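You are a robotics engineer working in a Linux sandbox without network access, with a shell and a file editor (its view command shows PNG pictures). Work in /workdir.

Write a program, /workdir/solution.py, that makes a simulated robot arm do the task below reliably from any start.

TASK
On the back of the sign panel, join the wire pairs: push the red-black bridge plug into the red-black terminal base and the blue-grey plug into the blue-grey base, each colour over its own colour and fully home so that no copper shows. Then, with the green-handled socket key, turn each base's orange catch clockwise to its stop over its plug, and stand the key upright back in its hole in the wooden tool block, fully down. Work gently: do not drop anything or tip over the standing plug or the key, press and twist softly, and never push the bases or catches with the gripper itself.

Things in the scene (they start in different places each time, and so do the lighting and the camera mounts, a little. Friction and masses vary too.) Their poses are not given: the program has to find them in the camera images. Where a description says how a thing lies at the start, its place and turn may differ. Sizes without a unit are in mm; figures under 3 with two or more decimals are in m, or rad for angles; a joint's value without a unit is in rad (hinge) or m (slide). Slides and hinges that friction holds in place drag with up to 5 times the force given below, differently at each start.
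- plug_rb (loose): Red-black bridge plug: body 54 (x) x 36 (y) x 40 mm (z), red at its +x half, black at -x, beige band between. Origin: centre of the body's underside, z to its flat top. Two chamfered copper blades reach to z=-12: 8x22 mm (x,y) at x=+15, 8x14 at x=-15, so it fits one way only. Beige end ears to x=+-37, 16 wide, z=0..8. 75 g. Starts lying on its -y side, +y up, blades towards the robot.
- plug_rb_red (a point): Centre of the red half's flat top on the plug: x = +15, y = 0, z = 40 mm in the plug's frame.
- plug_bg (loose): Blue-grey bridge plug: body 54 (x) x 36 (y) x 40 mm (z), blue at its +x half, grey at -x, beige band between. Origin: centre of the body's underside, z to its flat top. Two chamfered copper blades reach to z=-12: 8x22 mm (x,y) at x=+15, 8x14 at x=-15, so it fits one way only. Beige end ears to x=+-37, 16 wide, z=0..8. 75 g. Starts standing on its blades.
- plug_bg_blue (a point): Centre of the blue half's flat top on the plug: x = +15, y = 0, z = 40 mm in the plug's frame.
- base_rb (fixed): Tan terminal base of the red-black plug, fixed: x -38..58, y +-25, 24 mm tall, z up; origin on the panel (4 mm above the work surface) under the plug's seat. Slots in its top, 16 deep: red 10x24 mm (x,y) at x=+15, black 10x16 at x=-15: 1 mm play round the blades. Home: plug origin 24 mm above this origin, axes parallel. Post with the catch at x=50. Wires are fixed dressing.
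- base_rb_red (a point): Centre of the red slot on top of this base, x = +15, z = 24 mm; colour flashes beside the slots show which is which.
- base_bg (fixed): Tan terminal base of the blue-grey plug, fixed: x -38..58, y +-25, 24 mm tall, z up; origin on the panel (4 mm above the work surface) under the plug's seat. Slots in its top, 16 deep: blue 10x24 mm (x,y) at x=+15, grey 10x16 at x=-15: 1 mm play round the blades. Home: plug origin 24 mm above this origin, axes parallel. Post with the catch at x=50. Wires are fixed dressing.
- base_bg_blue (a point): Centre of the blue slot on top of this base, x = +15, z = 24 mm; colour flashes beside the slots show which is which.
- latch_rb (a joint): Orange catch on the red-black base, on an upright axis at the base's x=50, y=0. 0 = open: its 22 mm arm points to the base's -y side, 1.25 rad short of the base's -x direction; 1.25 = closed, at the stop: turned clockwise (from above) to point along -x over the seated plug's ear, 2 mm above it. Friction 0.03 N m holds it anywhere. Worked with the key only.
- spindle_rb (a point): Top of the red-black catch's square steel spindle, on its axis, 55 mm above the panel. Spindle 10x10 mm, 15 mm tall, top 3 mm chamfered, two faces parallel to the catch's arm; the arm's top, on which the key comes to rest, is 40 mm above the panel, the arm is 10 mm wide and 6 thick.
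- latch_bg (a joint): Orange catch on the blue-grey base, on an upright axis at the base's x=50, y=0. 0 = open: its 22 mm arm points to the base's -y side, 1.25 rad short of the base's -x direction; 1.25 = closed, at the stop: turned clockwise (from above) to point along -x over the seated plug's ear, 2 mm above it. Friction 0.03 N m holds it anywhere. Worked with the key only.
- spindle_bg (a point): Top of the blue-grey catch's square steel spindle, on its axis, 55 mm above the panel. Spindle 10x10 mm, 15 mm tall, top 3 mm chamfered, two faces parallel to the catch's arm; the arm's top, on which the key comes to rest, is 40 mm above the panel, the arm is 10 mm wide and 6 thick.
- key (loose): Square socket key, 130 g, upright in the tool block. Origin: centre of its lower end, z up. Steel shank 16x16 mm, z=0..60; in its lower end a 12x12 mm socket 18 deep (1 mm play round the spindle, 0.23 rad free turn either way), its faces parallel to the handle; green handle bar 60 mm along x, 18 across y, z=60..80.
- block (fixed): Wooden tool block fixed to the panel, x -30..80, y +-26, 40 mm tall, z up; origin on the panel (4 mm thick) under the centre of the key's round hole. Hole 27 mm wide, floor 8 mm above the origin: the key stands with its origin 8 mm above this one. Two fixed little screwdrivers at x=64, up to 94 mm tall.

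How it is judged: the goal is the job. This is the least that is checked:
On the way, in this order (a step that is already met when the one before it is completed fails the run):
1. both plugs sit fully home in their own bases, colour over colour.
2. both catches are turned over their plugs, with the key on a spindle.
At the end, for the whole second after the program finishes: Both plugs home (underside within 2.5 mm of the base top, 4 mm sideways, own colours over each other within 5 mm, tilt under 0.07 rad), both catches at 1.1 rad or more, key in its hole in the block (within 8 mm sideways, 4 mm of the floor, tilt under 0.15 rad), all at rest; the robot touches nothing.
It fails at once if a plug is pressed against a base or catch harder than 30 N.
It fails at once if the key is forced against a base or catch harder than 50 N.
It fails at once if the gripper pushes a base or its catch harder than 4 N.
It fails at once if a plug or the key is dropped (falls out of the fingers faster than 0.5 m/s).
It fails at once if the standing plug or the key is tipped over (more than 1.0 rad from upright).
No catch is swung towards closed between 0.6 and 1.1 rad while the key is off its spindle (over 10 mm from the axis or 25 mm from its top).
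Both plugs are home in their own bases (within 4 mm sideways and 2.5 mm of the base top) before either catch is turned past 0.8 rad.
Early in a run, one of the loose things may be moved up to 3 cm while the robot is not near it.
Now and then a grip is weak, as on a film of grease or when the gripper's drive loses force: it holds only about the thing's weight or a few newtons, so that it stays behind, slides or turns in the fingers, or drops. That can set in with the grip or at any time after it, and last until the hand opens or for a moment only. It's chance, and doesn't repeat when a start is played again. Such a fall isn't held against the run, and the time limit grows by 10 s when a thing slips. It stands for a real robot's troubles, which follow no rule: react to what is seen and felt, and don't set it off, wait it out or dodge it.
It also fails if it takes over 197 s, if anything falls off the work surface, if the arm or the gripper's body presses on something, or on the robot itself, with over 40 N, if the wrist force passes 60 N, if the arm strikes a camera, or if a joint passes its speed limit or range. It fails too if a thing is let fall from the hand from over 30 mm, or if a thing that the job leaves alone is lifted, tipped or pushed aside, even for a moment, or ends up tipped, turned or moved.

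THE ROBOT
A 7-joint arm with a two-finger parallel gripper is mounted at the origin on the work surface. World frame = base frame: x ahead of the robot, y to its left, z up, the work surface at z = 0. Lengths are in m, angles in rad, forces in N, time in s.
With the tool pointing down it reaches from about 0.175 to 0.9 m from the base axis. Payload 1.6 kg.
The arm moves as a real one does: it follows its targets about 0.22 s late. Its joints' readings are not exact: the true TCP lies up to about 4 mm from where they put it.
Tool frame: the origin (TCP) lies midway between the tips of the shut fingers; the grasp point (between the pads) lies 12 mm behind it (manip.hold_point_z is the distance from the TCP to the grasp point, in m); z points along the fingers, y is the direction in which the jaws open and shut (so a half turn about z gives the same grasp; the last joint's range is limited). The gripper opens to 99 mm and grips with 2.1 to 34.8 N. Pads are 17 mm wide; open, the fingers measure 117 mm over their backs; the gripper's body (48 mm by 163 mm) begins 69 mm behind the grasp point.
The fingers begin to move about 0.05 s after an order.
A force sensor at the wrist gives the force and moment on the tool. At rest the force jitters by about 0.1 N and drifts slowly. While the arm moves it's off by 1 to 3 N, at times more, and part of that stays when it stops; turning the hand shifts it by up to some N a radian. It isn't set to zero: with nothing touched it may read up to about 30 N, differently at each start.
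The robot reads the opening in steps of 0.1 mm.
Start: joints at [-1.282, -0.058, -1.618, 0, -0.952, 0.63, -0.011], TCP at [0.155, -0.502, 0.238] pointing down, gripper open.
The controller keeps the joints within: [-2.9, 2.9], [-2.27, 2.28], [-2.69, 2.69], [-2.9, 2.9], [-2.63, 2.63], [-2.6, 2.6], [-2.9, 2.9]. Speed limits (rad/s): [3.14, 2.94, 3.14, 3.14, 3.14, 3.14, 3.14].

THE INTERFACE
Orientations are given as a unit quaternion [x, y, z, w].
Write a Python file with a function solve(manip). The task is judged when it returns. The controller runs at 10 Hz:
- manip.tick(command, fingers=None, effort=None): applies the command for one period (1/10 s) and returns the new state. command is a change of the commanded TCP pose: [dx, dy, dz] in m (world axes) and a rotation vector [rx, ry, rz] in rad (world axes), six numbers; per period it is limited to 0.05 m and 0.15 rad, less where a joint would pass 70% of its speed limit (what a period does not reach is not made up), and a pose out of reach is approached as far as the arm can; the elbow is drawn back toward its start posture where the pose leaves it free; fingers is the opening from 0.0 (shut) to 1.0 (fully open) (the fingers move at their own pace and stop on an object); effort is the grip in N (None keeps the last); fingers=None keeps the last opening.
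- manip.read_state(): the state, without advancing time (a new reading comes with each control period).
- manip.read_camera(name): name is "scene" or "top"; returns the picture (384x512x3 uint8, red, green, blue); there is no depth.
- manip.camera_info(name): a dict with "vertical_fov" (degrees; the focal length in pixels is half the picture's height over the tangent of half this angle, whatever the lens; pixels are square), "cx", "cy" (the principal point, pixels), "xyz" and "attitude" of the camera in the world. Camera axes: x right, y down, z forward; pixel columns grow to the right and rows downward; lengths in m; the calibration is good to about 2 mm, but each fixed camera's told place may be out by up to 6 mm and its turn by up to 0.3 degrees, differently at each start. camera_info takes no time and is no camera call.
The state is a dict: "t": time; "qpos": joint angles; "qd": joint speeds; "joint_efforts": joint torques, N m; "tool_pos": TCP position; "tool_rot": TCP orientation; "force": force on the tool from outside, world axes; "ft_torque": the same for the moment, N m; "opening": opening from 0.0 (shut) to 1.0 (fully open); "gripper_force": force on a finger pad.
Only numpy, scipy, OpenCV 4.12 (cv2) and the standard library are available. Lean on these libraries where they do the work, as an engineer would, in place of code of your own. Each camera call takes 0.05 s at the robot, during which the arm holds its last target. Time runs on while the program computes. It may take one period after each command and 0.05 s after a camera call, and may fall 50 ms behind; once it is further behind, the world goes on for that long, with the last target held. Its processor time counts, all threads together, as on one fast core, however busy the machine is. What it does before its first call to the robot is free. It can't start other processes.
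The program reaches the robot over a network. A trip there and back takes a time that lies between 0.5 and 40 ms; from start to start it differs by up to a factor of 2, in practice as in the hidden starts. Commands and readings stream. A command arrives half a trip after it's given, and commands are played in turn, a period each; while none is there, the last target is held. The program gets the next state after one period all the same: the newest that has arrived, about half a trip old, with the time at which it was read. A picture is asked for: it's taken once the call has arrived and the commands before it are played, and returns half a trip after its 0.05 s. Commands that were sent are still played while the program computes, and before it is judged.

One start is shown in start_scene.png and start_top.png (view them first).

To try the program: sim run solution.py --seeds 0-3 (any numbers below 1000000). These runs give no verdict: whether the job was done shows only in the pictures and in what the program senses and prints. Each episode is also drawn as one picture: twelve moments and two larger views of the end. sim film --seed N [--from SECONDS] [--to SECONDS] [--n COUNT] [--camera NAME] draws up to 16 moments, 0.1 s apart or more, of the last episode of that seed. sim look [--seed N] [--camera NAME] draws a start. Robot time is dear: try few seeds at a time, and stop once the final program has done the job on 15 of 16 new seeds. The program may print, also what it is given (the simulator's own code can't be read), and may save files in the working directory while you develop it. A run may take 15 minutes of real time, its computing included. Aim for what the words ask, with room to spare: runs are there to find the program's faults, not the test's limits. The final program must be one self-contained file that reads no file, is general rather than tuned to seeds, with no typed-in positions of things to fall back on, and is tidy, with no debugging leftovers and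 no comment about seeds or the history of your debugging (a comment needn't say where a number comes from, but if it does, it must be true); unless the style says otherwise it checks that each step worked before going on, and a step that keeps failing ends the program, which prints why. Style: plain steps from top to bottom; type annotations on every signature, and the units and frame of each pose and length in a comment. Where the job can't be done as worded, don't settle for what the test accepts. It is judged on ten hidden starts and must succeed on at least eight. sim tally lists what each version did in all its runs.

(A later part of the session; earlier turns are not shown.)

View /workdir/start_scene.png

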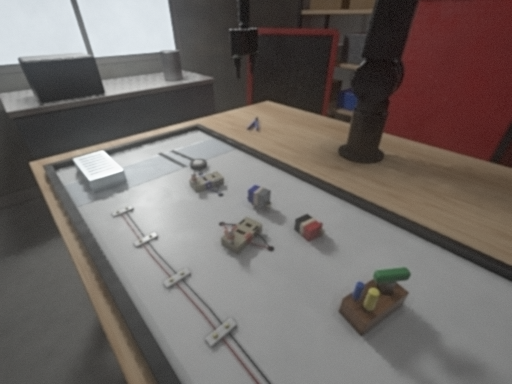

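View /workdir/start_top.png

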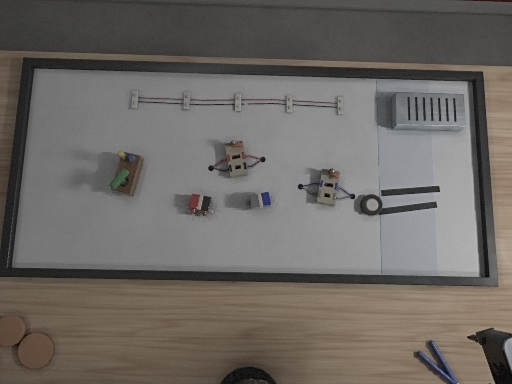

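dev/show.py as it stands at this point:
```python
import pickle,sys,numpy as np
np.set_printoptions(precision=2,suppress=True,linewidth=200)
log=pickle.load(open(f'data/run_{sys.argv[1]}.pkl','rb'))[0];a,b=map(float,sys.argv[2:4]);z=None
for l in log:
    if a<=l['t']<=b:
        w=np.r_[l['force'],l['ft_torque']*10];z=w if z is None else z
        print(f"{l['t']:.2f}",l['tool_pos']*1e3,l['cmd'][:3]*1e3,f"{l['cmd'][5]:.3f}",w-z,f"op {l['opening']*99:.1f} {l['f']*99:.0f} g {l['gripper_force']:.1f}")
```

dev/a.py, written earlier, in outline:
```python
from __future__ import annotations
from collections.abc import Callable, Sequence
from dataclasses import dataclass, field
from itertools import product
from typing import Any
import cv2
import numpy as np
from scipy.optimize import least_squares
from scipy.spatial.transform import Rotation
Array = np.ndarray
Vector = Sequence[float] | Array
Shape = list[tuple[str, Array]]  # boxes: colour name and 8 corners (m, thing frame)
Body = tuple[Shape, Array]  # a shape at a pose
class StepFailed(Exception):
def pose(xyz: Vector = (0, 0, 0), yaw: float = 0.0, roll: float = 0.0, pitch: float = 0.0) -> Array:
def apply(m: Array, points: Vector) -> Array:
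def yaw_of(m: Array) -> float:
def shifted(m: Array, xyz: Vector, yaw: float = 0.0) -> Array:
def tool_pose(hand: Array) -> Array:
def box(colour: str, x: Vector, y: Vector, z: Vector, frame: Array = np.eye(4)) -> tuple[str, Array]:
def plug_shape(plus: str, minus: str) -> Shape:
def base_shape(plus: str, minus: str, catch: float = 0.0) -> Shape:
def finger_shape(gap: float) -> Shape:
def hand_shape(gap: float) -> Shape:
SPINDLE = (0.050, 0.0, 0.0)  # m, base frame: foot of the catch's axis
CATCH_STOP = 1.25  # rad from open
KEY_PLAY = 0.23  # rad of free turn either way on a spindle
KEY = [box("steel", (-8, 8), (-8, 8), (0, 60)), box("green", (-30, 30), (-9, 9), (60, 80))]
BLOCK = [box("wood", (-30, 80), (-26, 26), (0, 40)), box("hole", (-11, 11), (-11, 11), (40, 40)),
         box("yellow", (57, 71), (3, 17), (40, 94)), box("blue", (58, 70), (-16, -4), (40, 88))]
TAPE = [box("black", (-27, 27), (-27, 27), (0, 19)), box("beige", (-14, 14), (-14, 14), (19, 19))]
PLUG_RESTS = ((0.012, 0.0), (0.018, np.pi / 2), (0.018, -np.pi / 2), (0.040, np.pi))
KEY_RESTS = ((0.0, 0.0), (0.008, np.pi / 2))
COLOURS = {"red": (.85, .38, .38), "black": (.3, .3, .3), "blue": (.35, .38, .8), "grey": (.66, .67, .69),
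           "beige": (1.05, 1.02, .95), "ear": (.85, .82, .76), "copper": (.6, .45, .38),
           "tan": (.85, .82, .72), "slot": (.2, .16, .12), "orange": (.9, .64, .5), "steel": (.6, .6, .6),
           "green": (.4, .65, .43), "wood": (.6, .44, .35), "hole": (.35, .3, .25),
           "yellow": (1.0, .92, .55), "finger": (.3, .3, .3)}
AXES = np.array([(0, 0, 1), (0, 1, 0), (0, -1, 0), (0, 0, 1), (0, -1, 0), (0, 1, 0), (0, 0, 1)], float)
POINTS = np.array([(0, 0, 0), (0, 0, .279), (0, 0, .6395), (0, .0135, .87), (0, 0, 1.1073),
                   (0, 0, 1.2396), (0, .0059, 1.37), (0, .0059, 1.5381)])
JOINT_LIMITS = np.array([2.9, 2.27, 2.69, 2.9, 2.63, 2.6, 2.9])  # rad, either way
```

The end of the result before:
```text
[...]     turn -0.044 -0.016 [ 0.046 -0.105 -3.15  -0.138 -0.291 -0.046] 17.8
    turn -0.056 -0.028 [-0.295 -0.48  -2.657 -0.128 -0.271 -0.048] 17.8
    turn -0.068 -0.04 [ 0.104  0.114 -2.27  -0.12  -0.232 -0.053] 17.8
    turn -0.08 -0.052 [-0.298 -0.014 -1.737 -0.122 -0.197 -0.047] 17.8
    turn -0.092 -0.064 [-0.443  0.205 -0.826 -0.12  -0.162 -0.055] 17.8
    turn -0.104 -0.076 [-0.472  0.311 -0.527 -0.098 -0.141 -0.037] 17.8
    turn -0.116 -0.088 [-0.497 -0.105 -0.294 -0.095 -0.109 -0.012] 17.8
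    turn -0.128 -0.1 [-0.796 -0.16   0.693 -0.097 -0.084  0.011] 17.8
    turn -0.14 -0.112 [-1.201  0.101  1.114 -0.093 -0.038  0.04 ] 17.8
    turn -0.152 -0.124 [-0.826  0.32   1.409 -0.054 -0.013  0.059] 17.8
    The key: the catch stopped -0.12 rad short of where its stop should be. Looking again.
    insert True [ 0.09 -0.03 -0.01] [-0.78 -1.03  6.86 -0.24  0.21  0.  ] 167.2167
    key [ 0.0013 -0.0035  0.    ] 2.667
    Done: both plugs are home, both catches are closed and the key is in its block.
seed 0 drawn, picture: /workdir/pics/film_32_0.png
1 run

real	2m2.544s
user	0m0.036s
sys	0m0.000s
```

```bash
cd /workdir; python3 dev/show.py 122085 84.5 94 | awk 'NR%2'; echo; python3 dev/show.py 122085 111 114.5;  python3 dev/show.py 122085 118.5 120.8; python3 dev/show.py 122085 135 141 | awk 'NR%2'; sim film --seed 0 --from 84 --to 146 --n 16 --camera scene
cat > dev/t4.py <<'E'
import sys;sys.path.insert(0,'dev')
from a import *
import pickle,glob
for cam,sl in(('top',np.s_[80:270,60:450]),('scene',np.s_[130:330,150:450])):
  o=[]
  for f in sorted(glob.glob('data/start*')):
    im=np.float32(np.mean(pickle.load(open(f,'rb'))[cam][1],0));y=im@np.float32([.299,.587,.114]);c=im[...,0]-y
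    c=c[sl];cx=np.abs(np.diff(c,axis=1)).mean(0);cy=np.abs(np.diff(c,axis=0)).mean(1)
    o.append([cx[0::2].mean(),cx[1::2].mean(),cy[0::2].mean(),cy[1::2].mean()])
  print(cam,np.mean(o,0))
im=pickle.load(open(f,'rb'))['top'][1][0];ycc=cv2.cvtColor(im,cv2.COLOR_RGB2YCrCb)
v=View(None,level(im),None);r,c=np.unravel_index(np.argmax(cv2.blur(np.float32(ycc[80:270,60:450,1]),(5,5))),(190,390));r+=80;c+=60
print(ycc[r,c-9:c+12].T);print(ycc[r-11:r+11,c].T)
E
python3 dev/t4.py
```

```text
84.56 [613.62  -9.11 113.1 ] [ 0.03  0.03 -1.  ] -0.000 [0. 0. 0. 0. 0. 0.] op 17.8 2 g 24.9
84.76 [613.61  -9.11 111.41] [ 0.06  0.03 -1.  ] -0.000 [ 0.46  0.17 -0.1   0.4  -0.39  0.02] op 17.8 2 g 24.9
84.96 [613.63  -9.11 109.43] [ 0.04  0.07 -1.  ] -0.000 [ 0.93  0.    0.15  0.65 -0.57  0.02] op 17.8 2 g 24.9
85.16 [613.66  -9.11 107.44] [0.07 0.05 2.1 ] -0.000 [ 0.55  0.45  0.52  0.88 -0.76 -0.05] op 17.8 2 g 24.9
85.36 [613.63  -8.94 106.98] [ 0.06  0.07 -1.  ] -0.000 [ 0.74 -0.34 -0.01 -0.29 -1.28 -0.02] op 17.8 2 g 24.9
85.56 [613.62  -8.7  106.4 ] [ 0.05  0.03 -1.  ] -0.000 [ 0.13 -0.73 -0.27 -0.68  0.42 -0.03] op 17.8 2 g 24.9
85.76 [613.71  -8.65 104.43] [ 0.   0.  -0.4] -0.000 [-0.21 -0.68  0.03 -1.09  0.66  0.03] op 17.8 2 g 24.9
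85.96 [613.8   -8.65 103.39] [ 0.   0.  -0.4] -0.000 [ 0.   -0.76 -0.27 -1.32  0.98  0.05] op 17.8 2 g 24.9
86.16 [613.94  -8.64 102.86] [ 0.01  0.   -0.4 ] -0.000 [-0.61 -0.45  2.47 -1.14  2.27  0.06] op 17.8 2 g 24.9
86.36 [614.06  -8.61 102.81] [-0.04  0.03 -0.07] -0.000 [-1.27 -0.2   4.85 -0.82  3.93  0.03] op 17.8 2 g 24.9
86.56 [614.07  -8.59 102.79] [-0.06  0.04 -0.02] -0.000 [-1.41 -0.26  5.64 -0.85  4.24  0.04] op 17.8 2 g 24.9
86.76 [614.09  -8.55 102.77] [-0.06  0.03  0.  ] -0.000 [-1.65 -0.44  6.75 -1.21  4.44  0.07] op 17.8 2 g 24.9
86.96 [614.08  -8.51 102.77] [-0.07  0.02  0.  ] -0.000 [-1.66 -0.53  6.65 -1.62  4.24  0.01] op 17.8 2 g 24.9
87.16 [614.02  -8.5  102.79] [-0.05  0.    0.  ] -0.000 [-1.22 -0.89  5.67 -2.    3.45  0.09] op 17.8 2 g 24.9
87.36 [613.97  -8.51 102.81] [-0.02  0.01  0.12] -0.050 [-0.82 -0.7   4.61 -2.52  1.79  0.16] op 17.8 2 g 24.9
87.56 [614.04  -8.53 102.84] [-0.05 -0.01  0.08] -0.050 [-0.1  -1.35  3.16 -2.76  0.09  0.1 ] op 17.8 2 g 24.9
87.76 [614.04  -8.52 102.86] [ 0.02 -0.02  0.07] -0.050 [ 0.1  -0.99  2.12 -2.58 -0.46  0.02] op 17.8 2 g 24.9
87.96 [614.03  -8.53 102.87] [ 0.05 -0.07  0.04] -0.050 [-0.66 -1.12  2.05 -2.41 -0.62 -0.09] op 17.8 2 g 24.9
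88.16 [614.07  -8.72 102.88] [ 0.05 -0.03  0.05] -0.050 [ 1.13 -1.66  1.55 -4.1  -1.63 -0.  ] op 17.8 2 g 24.9
88.36 [614.06  -8.84 102.87] [ 0.14 -0.12  0.05] -0.050 [ 0.79 -1.87  1.03 -4.54 -1.57  0.85] op 17.8 2 g 25.0
88.56 [614.06  -8.95 102.88] [ 0.08 -0.02  0.05] -0.050 [-0.15 -0.97  1.32 -5.29 -2.01  0.73] op 17.8 2 g 25.0
88.76 [614.08  -9.06 102.9 ] [ 0.1  -0.15  0.03] -0.050 [-0.2  -2.89  0.95 -6.12 -2.01  0.61] op 17.8 2 g 25.0
88.96 [614.12  -9.22 102.9 ] [ 0.04 -0.15  0.03] -0.050 [ 0.07 -2.54  1.13 -7.13 -1.59  0.5 ] op 17.8 2 g 25.0
89.16 [614.12  -9.36 102.92] [ 0.02 -0.16  0.03] -0.050 [-0.32 -2.97  1.21 -7.55 -1.43  0.35] op 17.8 2 g 25.0
89.36 [614.09  -9.59 102.92] [-0.   -0.16  0.02] -0.050 [ 0.32 -2.57  0.76 -7.12 -1.52  0.17] op 17.8 2 g 25.0
89.56 [614.03  -9.82 102.92] [ 0.01 -0.05  0.03] -0.050 [-0.17 -2.15  0.5  -6.73 -1.6  -0.  ] op 17.8 2 g 25.0
89.76 [613.96 -10.01 102.92] [ 0.04 -0.03  0.01] -0.050 [ 0.11 -1.91 -0.54 -7.18 -1.49 -0.11] op 17.8 2 g 25.0
89.96 [613.88 -10.18 102.92] [ 0.06 -0.14  0.02] -0.012 [-0.45 -1.87  0.13 -7.72 -1.3  -0.32] op 17.8 2 g 25.0
90.16 [613.79 -10.35 102.95] [ 0.   -0.07  0.01] -0.012 [-0.2  -1.69 -0.98 -6.32 -1.9  -0.41] op 17.8 2 g 25.0
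90.36 [613.74 -10.37 103.02] [ 0.07 -0.05 -0.07] -0.012 [ 0.06 -1.54 -4.98 -5.79 -2.96 -0.5 ] op 17.8 2 g 25.0
90.56 [613.71 -10.4  103.07] [ 0.05 -0.04 -0.1 ] -0.012 [ 0.13 -1.58 -7.67 -5.91 -3.18 -0.52] op 17.8 2 g 25.0
90.76 [613.73 -10.45 103.12] [ 0.02 -0.04 -0.1 ] -0.012 [ 0.26 -1.69 -9.12 -5.96 -2.68 -0.51] op 17.8 2 g 25.0
90.96 [613.76 -10.5  103.14] [ 0.02 -0.03 -0.1 ] -0.012 [ -0.2   -1.78 -10.07  -6.03  -1.78  -0.59] op 17.8 2 g 25.0
91.16 [613.8  -10.56 103.18] [ 0.02 -0.06 -0.1 ] -0.012 [-0.83 -1.2  -9.69 -5.96 -0.67 -0.59] op 17.8 2 g 25.0
91.36 [613.83 -10.62 103.17] [-0.02 -0.04 -0.1 ] -0.012 [-0.67 -1.24 -9.27 -6.    0.23 -0.66] op 17.8 2 g 25.0
91.56 [613.86 -10.67 103.15] [-0.   -0.05 -0.1 ] -0.012 [-1.31 -1.8  -8.71 -5.94  1.28 -0.69] op 17.8 2 g 25.0
91.76 [613.96 -10.74 103.13] [-0.1  -0.03 -0.1 ] -0.012 [-2.39 -1.96 -7.24 -6.    3.55 -0.66] op 17.8 2 g 25.0
91.96 [614.08 -10.8  103.13] [-0.11 -0.07 -0.1 ] -0.012 [-3.37 -1.14 -6.87 -5.55  5.61 -0.64] op 17.8 2 g 25.0
92.16 [614.22 -10.91 103.05] [-0.25 -0.04 -0.06] -0.012 [-3.97 -1.08 -1.49 -5.23  7.61 -0.11] op 17.8 2 g 25.0
92.36 [614.11 -10.97 103.02] [-0.24 -0.02 -0.  ] -0.012 [-4.41 -0.98  0.46 -4.96  7.57  0.01] op 17.8 2 g 25.0
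92.56 [613.96 -11.02 102.99] [-0.22 -0.03  0.01] -0.012 [-2.93 -0.66  0.97 -4.93  6.39  0.38] op 17.8 2 g 25.0
92.76 [613.75 -11.04 102.97] [0. 0. 0.] 0.143 [-2.29 -0.73  1.91 -4.45  4.46 -0.27] op 17.8 2 g 25.0
92.96 [613.83 -10.93 102.95] [0. 0. 0.] -0.000 [-2.99 -0.42  1.73 -2.74  2.95 -1.88] op 17.8 2 g 25.0
93.16 [614.09 -10.76 102.95] [0. 0. 0.] -0.000 [-0.95  0.6   1.46 -1.37  1.75 -1.78] op 17.8 2 g 25.0
93.36 [613.8  -10.76 103.38] [ 0.    0.   14.55] -0.000 [ 0.05 -0.35 -1.01 -2.09 -1.8  -1.71] op 17.8 2 g 25.0
93.56 [612.38 -10.71 120.14] [ 0.    0.   19.87] -0.000 [-1.18 -0.79 -1.3  -2.05 -1.44 -1.67] op 17.8 2 g 25.0
93.76 [613.87 -10.99 156.39] [0.   0.   5.32] -0.000 [ 1.13  1.02  0.07 -2.08 -1.57 -1.66] op 17.8 2 g 25.0
93.96 [613.22 -10.51 177.53] [-6.92 15.08  0.  ] 0.002 [ 0.1  -0.82 -0.43 -2.58 -1.79 -1.62] op 17.8 2 g 25.0

111.08 [450.08 339.19 139.88] [ 0.  0. -5.] -0.000 [0. 0. 0. 0. 0. 0.] op 34.0 34 g 0.0
111.17 [450.56 339.42 139.44] [  0.     0.   -12.08] -0.000 [-0.32 -0.66  0.07 -0.09  0.05 -0.02] op 34.0 34 g 0.0
111.28 [451.44 340.01 135.25] [  0.     0.   -12.08] -0.000 [ 0.41 -0.37  0.14 -0.06 -0.1  -0.  ] op 34.0 34 g 0.0
111.38 [451.01 339.66 125.67] [ 0.  0. -5.] -0.000 [-0.81  0.17  0.41 -0.04 -0.08  0.02] op 34.0 34 g 0.0
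111.47 [449.99 338.95 115.12] [ 0.    0.   -1.33] -0.000 [ 0.    0.16  0.14  0.02 -0.1  -0.02] op 34.0 34 g 0.0
111.58 [449.69 338.71 108.44] [ 0.    0.   -3.79] -0.000 [ 0.1  -0.14  0.7  -0.04 -0.06 -0.04] op 34.0 34 g 0.0
111.67 [450.32 339.17 105.27] [ 0.    0.   -5.68] -0.000 [ 0.28 -0.5   0.54 -0.03 -0.09 -0.03] op 34.0 34 g 0.0
111.78 [450.87 339.58 102.04] [ 0.   0.  -6.7] -0.000 [-0.21 -0.05 -0.1   0.01 -0.09  0.02] op 34.0 34 g 0.0
111.88 [450.9  339.59  96.93] [ 0.   0.  -6.7] -0.000 [ 0.56 -0.43  0.41 -0.02 -0.02  0.04] op 34.0 34 g 0.0
111.97 [450.66 339.42  90.46] [ 0.    0.   -5.68] -0.000 [ 0.33 -0.14 -0.17 -0.08 -0.04 -0.  ] op 34.0 34 g 0.0
112.08 [450.43 339.25  83.86] [ 0.    0.   -3.79] -0.000 [ 1.16 -0.92  0.47 -0.01 -0.12 -0.03] op 34.0 34 g 0.0
112.17 [450.29 339.15  78.18] [ 0.    0.   -1.33] -0.000 [ 0.31 -0.99  0.72 -0.02 -0.15  0.02] op 34.0 34 g 0.0
112.28 [450.24 339.11  74.21] [0. 0. 0.] -0.000 [ 0.59 -0.32  0.78 -0.   -0.15 -0.03] op 34.0 34 g 0.0
112.38 [450.33 339.17  72.22] [0. 0. 0.] -0.000 [ 0.53 -0.52  0.22 -0.05 -0.12 -0.05] op 34.0 34 g 0.0
112.47 [450.53 339.32  71.62] [0. 0. 0.] -0.000 [ 0.6  -0.38  0.16 -0.   -0.06 -0.04] op 34.0 34 g 0.0
112.58 [450.66 339.42  71.47] [0. 0. 0.] -0.000 [ 0.67 -0.38  0.32  0.01 -0.17 -0.07] op 34.0 34 g 0.0
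112.67 [450.66 339.41  71.31] [0. 0. 0.] -0.000 [ 0.51 -0.63  0.2  -0.03 -0.09 -0.06] op 34.0 34 g 0.0
112.78 [450.6  339.37  71.14] [0. 0. 0.] -0.000 [ 0.47 -0.61  0.18 -0.07 -0.04  0.03] op 34.0 34 g 0.0
112.88 [450.57 339.35  71.01] [0. 0. 0.] -0.000 [ 0.47 -0.34  0.13 -0.05 -0.06 -0.02] op 34.0 34 g 0.0
112.97 [450.56 339.35  70.94] [0. 0. 0.] -0.000 [ 0.38 -0.49  0.28 -0.04 -0.11 -0.03] op 34.0 34 g 0.0
113.08 [450.57 339.35  70.91] [0. 0. 0.] -0.000 [ 0.66 -0.48  0.3   0.01 -0.1   0.  ] op 32.1 2 g 0.0
113.17 [450.66 339.42  70.89] [0. 0. 0.] -0.000 [ 0.43 -0.17 -0.13  0.6  -0.39 -0.04] op 18.0 2 g 5.0
113.28 [450.66 339.42  70.88] [0. 0. 0.] -0.000 [ 0.74 -0.29  0.42  0.59 -0.58 -0.06] op 18.0 2 g 5.0
113.38 [450.67 339.42  70.88] [0. 0. 0.] -0.000 [ 0.58 -0.32  0.42  0.17 -0.45 -0.02] op 17.8 2 g 24.9
113.47 [450.66 339.42  70.88] [0. 0. 0.] -0.000 [ 0.64 -0.53  0.39  0.15 -0.42 -0.02] op 17.8 2 g 24.9
113.58 [450.66 339.42  70.88] [0. 0. 0.] -0.000 [ 0.74 -0.42  0.24  0.16 -0.4  -0.03] op 17.8 2 g 24.9
113.67 [450.67 339.42  70.87] [0.   0.   4.22] -0.000 [ 0.68 -0.28  0.71  0.18 -0.49 -0.05] op 17.8 2 g 24.9
113.78 [450.2  339.08  71.01] [ 0.    0.   12.03] -0.000 [ 0.38  0.05 -0.9   0.09 -0.38 -0.  ] op 17.8 2 g 25.0
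113.88 [449.65 338.67  74.56] [ 0.    0.   18.01] -0.000 [ 2.18  0.78 -3.25  1.52 -2.72 -0.07] op 17.8 2 g 25.0
113.97 [449.63 338.66  85.11] [ 0.    0.   21.24] -0.000 [ 1.36 -0.62 -4.37  0.64 -1.37 -0.06] op 17.8 2 g 25.0
114.08 [449.89 338.85 101.58] [ 0.    0.   21.24] -0.000 [ 0.64  1.19 -0.16 -0.09 -0.02 -0.01] op 17.8 2 g 25.0
114.17 [450.81 339.53 121.49] [ 0.    0.   18.01] -0.000 [-0.06 -1.26 -0.07 -0.02 -0.17 -0.  ] op 17.8 2 g 24.9
114.28 [451.37 339.95 141.65] [ 0.    0.   12.03] -0.000 [ 0.18 -1.7  -0.15 -0.1  -0.11  0.02] op 17.8 2 g 24.9
114.38 [451.58 340.1  159.04] [0.   0.   4.22] -0.000 [-0.38 -0.26 -0.58 -0.05 -0.06 -0.02] op 17.8 2 g 24.9
114.47 [451.5  340.05 171.23] [ 1.5  -4.28  0.  ] -0.012 [ 1.17 -0.23 -0.16 -0.08 -0.09  0.03] op 17.8 2 g 24.9
118.58 [ 606.68 -106.5   129.2 ] [ 0.  0. -1.] -0.000 [0. 0. 0. 0. 0. 0.] op 17.8 2 g 24.9
118.67 [ 606.68 -106.5   128.2 ] [ 0.01  0.01 -1.  ] -0.000 [-0.26 -0.26 -0.1  -0.03  0.02 -0.07] op 17.8 2 g 25.0
118.78 [ 606.69 -106.5   127.2 ] [ 0.  0. -1.] -0.000 [-0.41 -0.42 -0.65 -0.1   0.01  0.  ] op 17.8 2 g 25.0
118.88 [ 606.69 -106.51  126.2 ] [ 0.  0. -1.] -0.000 [-0.5  -0.79 -0.59 -0.03  0.03 -0.03] op 17.8 2 g 24.9
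118.97 [ 606.69 -106.51  125.2 ] [ 0.  0. -1.] -0.000 [-0.48 -0.72 -0.64  0.   -0.01 -0.01] op 17.8 2 g 24.9
119.08 [ 606.69 -106.51  124.2 ] [ 0.  0. -1.] -0.000 [-0.17 -0.39 -0.52  0.    0.01  0.02] op 17.8 2 g 24.9
119.17 [ 606.69 -106.51  123.2 ] [ 0.  0. -1.] -0.000 [-0.46 -0.7  -0.31 -0.05  0.03 -0.  ] op 17.8 2 g 24.9
119.28 [ 606.69 -106.51  122.2 ] [ 0.  0. -1.] -0.000 [-0.22 -0.54 -0.73  0.    0.02  0.05] op 17.8 2 g 24.9
119.38 [ 606.69 -106.51  121.2 ] [ 0.   0.  -0.4] -0.000 [-0.03 -0.58 -0.69 -0.04  0.04  0.03] op 17.8 2 g 24.9
119.47 [ 606.66 -106.5   120.31] [ 0.01 -0.   -0.4 ] -0.000 [-0.1  -0.28 -0.57 -0.01  0.07 -0.01] op 17.8 2 g 24.9
119.58 [ 606.66 -106.5   119.7 ] [ 0.   0.  -0.4] -0.000 [-0.23 -0.59 -0.57 -0.01  0.07  0.04] op 17.8 2 g 24.9
119.67 [ 606.7  -106.51  119.27] [ 0.   0.  -0.4] -0.000 [-0.44 -0.46 -0.42 -0.03  0.04 -0.03] op 17.8 2 g 25.0
119.78 [ 606.72 -106.53  118.86] [ 0.   0.  -0.4] -0.000 [-0.11 -0.46 -0.36 -0.1   0.03 -0.  ] op 17.8 2 g 24.9
119.88 [ 606.71 -106.55  118.45] [ 0.   0.  -0.4] -0.000 [-0.47 -0.54 -0.39 -0.06  0.07  0.02] op 17.8 2 g 24.9
119.97 [ 606.7  -106.55  118.03] [ 0.   0.  -0.4] -0.000 [-0.15 -0.17 -0.42 -0.05  0.08  0.  ] op 17.8 2 g 24.9
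120.08 [ 606.76 -106.56  117.77] [ 0.   0.  -0.4] -0.000 [-0.49 -0.35  1.47  0.14  0.79 -0.02] op 17.8 2 g 24.9
120.17 [ 606.81 -106.57  117.69] [0.   0.   0.84] -0.000 [-0.96 -0.28  2.81  0.31  1.7  -0.07] op 17.8 2 g 24.9
120.28 [ 606.83 -106.57  117.66] [-0.01  0.   -0.13] -0.000 [-0.94 -0.29  3.38  0.33  1.93 -0.05] op 17.8 2 g 24.9
120.38 [ 606.83 -106.57  117.66] [-0.01  0.   -0.08] -0.000 [-1.16 -0.26  3.37  0.34  2.06 -0.04] op 17.8 2 g 24.9
120.47 [ 606.83 -106.57  117.63] [-0.02  0.   -0.05] -0.000 [-1.   -0.28  3.77  0.32  2.1  -0.04] op 17.8 2 g 24.9
120.58 [ 606.84 -106.58  117.61] [-0.01  0.   -0.06] -0.000 [-1.2  -0.1   4.06  0.37  2.23 -0.11] op 17.8 2 g 24.9
120.67 [ 606.84 -106.58  117.58] [-0.03  0.01 -0.05] -0.000 [-1.25 -0.34  4.85  0.42  2.39 -0.04] op 17.8 2 g 24.9
120.78 [ 606.85 -106.58  117.55] [-0.03  0.    0.58] -0.000 [-1.1  -0.31  5.11  0.47  2.38 -0.04] op 17.8 2 g 24.9
135.07 [ 606.9  -105.09  118.2 ] [ 0.49 -0.08  0.  ] -0.000 [0. 0. 0. 0. 0. 0.] op 17.8 2 g 24.9
135.28 [ 607.88 -105.27  118.21] [ 0.49 -0.08  0.  ] -0.000 [ 0.07  0.27  0.09 -0.06  0.   -0.  ] op 17.8 2 g 24.9
135.47 [ 608.89 -105.32  118.21] [ 0.49 -0.08  0.  ] -0.000 [-0.35  0.11  0.28  0.02  0.09  0.03] op 17.8 2 g 24.9
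135.68 [ 609.9  -105.39  118.21] [ 0.49 -0.08  0.  ] -0.000 [-0.03  0.46 -0.06 -0.02  0.07 -0.02] op 17.8 2 g 24.9
135.88 [ 610.89 -105.52  118.21] [ 0.49 -0.08  0.  ] -0.000 [ 0.06  0.55 -0.1   0.04  0.03 -0.03] op 17.8 2 g 24.9
136.07 [ 611.86 -105.68  118.2 ] [-8.4  1.3  0. ] -0.000 [ 0.14  0.07  0.17 -0.05 -0.12 -0.03] op 17.8 2 g 25.0
136.28 [ 607.4  -104.86  118.04] [0. 0. 0.] -0.000 [-0.02  0.27  0.3   0.02  0.23  0.05] op 17.8 2 g 24.9
136.47 [ 604.81 -104.43  119.23] [0. 0. 2.] -0.000 [ 0.23  0.35  0.08 -0.05  0.11 -0.03] op 17.8 2 g 24.9
136.68 [ 604.   -104.4   120.63] [-0.13 -1.56  0.  ] -0.000 [ 0.11  0.33  0.33  0.09  0.05 -0.04] op 17.8 2 g 24.9
136.88 [ 604.03 -106.58  121.9 ] [0. 0. 0.] -0.000 [ 0.79  0.03  0.4  -0.02  0.03 -0.07] op 17.8 2 g 24.9
137.07 [ 603.85 -107.44  122.04] [ 0.  0. -1.] -0.000 [-0.01  0.17  0.14 -0.05 -0.01 -0.06] op 17.8 2 g 24.9
137.28 [ 603.85 -107.57  122.03] [ 0.  0. -1.] -0.000 [ 0.11  0.48  0.22  0.05  0.08 -0.03] op 17.8 2 g 24.9
137.47 [ 603.86 -107.61  120.19] [ 0.   0.  -0.4] -0.000 [-0.35  0.17  0.12 -0.07 -0.07 -0.  ] op 17.8 2 g 24.9
137.68 [ 603.79 -107.61  118.65] [ 0.  -0.  -0.4] -0.000 [ 0.25  0.09  0.07 -0.02 -0.02 -0.05] op 17.8 2 g 25.0
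137.88 [ 603.87 -107.63  117.83] [ 0.   0.  -0.4] -0.000 [ 0.17 -0.02  0.26 -0.07 -0.02 -0.03] op 17.8 2 g 24.9
138.07 [ 603.89 -107.65  117.  ] [ 0.   0.  -0.4] -0.000 [ 0.03 -0.28  0.72 -0.58  0.13 -0.08] op 17.8 2 g 24.9
138.28 [ 604.   -107.77  116.37] [ 0.   0.  -0.4] -0.000 [-0.   -0.41  1.39 -1.7   0.41 -0.09] op 17.8 2 g 24.9
138.47 [ 604.05 -107.89  115.89] [ 0.   -0.01 -0.43] -0.000 [-0.05 -0.78  2.36 -2.71  0.41 -0.04] op 17.8 2 g 24.9
138.68 [ 604.05 -107.89  115.88] [ 0.   -0.04 -0.08] -0.000 [ 0.04 -0.86  2.36 -2.73  0.34 -0.04] op 17.8 2 g 24.9
138.88 [ 604.03 -107.9   115.63] [ 0.01 -0.06 -0.19] -0.000 [ 0.08 -1.27  2.75 -3.64  0.28 -0.09] op 17.8 2 g 24.9
139.07 [ 604.01 -108.02  115.31] [ 0.   -0.08 -0.19] -0.000 [ 0.07 -1.22  3.6  -4.17  0.41 -0.08] op 17.8 2 g 24.9
139.28 [ 604.03 -108.18  114.93] [-0.01 -0.1  -0.24] -0.000 [-0.05 -1.62  4.14 -4.71  0.48 -0.05] op 17.8 2 g 24.9
139.47 [ 604.07 -108.34  114.66] [-0.01 -0.11 -0.2 ] -0.000 [-0.2  -1.64  5.81 -4.39  0.99 -0.12] op 17.8 2 g 24.9
139.68 [ 604.13 -108.49  114.3 ] [-0.02 -0.08 -0.11] -0.000 [ 0.2  -1.54  5.29 -3.82  0.56 -0.14] op 17.8 2 g 24.9
139.88 [ 604.02 -108.65  113.21] [-0.02 -0.08 -0.26] -0.000 [ 0.23 -2.51  1.89 -5.96 -2.01 -0.18] op 17.8 2 g 25.0
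140.07 [ 603.98 -108.86  112.51] [ 0.06 -0.14 -0.59] -0.000 [ 1.01 -1.66  2.09 -5.14 -2.86 -0.18] op 17.8 2 g 25.0
140.28 [ 604.01 -108.98  111.85] [ 0.09 -0.11 -0.23] -0.000 [ 1.01 -1.35  1.68 -4.72 -2.88 -0.21] op 17.8 2 g 25.0
140.47 [ 604.01 -109.11  111.41] [ 0.07 -0.1   0.  ] -0.000 [ 1.45 -1.41  1.54 -4.02 -3.19 -0.18] op 17.8 2 g 25.0
140.68 [ 604.03 -109.22  111.42] [ 0.08 -0.08  0.  ] -0.000 [ 1.33 -0.98  0.93 -3.15 -2.84 -0.18] op 17.8 2 g 25.0
140.88 [ 604.08 -109.34  111.52] [-0.49  0.08  0.  ] -0.000 [ 1.02 -0.62 -0.68 -2.23 -2.53 -0.2 ] op 17.8 2 g 25.0
picture: /workdir/pics/part_0_0.png
top [0.24204391 0.2421056  0.2505706  0.25139928]
scene [0.30139127 0.3014023  0.36772582 0.3663925 ]
[[ 74  82  80  69  68  80  81  83  85  82  84  77  77  88 119 151 155 155
  160  64  48]
 [131 132 136 139 144 151 156 159 161 162 162 159 157 152 146 141 137 134
  132 130 129]
 [126 126 125 124 122 121 119 117 116 117 116 116 117 117 118 119 120 121
  123 125 126]]
[[147 147 145 145 117  83  78  82  79  80  83  82  79  80  82  75  80  78
  125 153 129  79]
 [129 131 132 135 140 145 150 155 159 161 162 162 162 161 159 157 153 149
  144 139 136 134]
 [127 127 127 125 124 122 121 119 118 117 117 117 116 116 117 117 117 118
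  120 120 122 124]]
```

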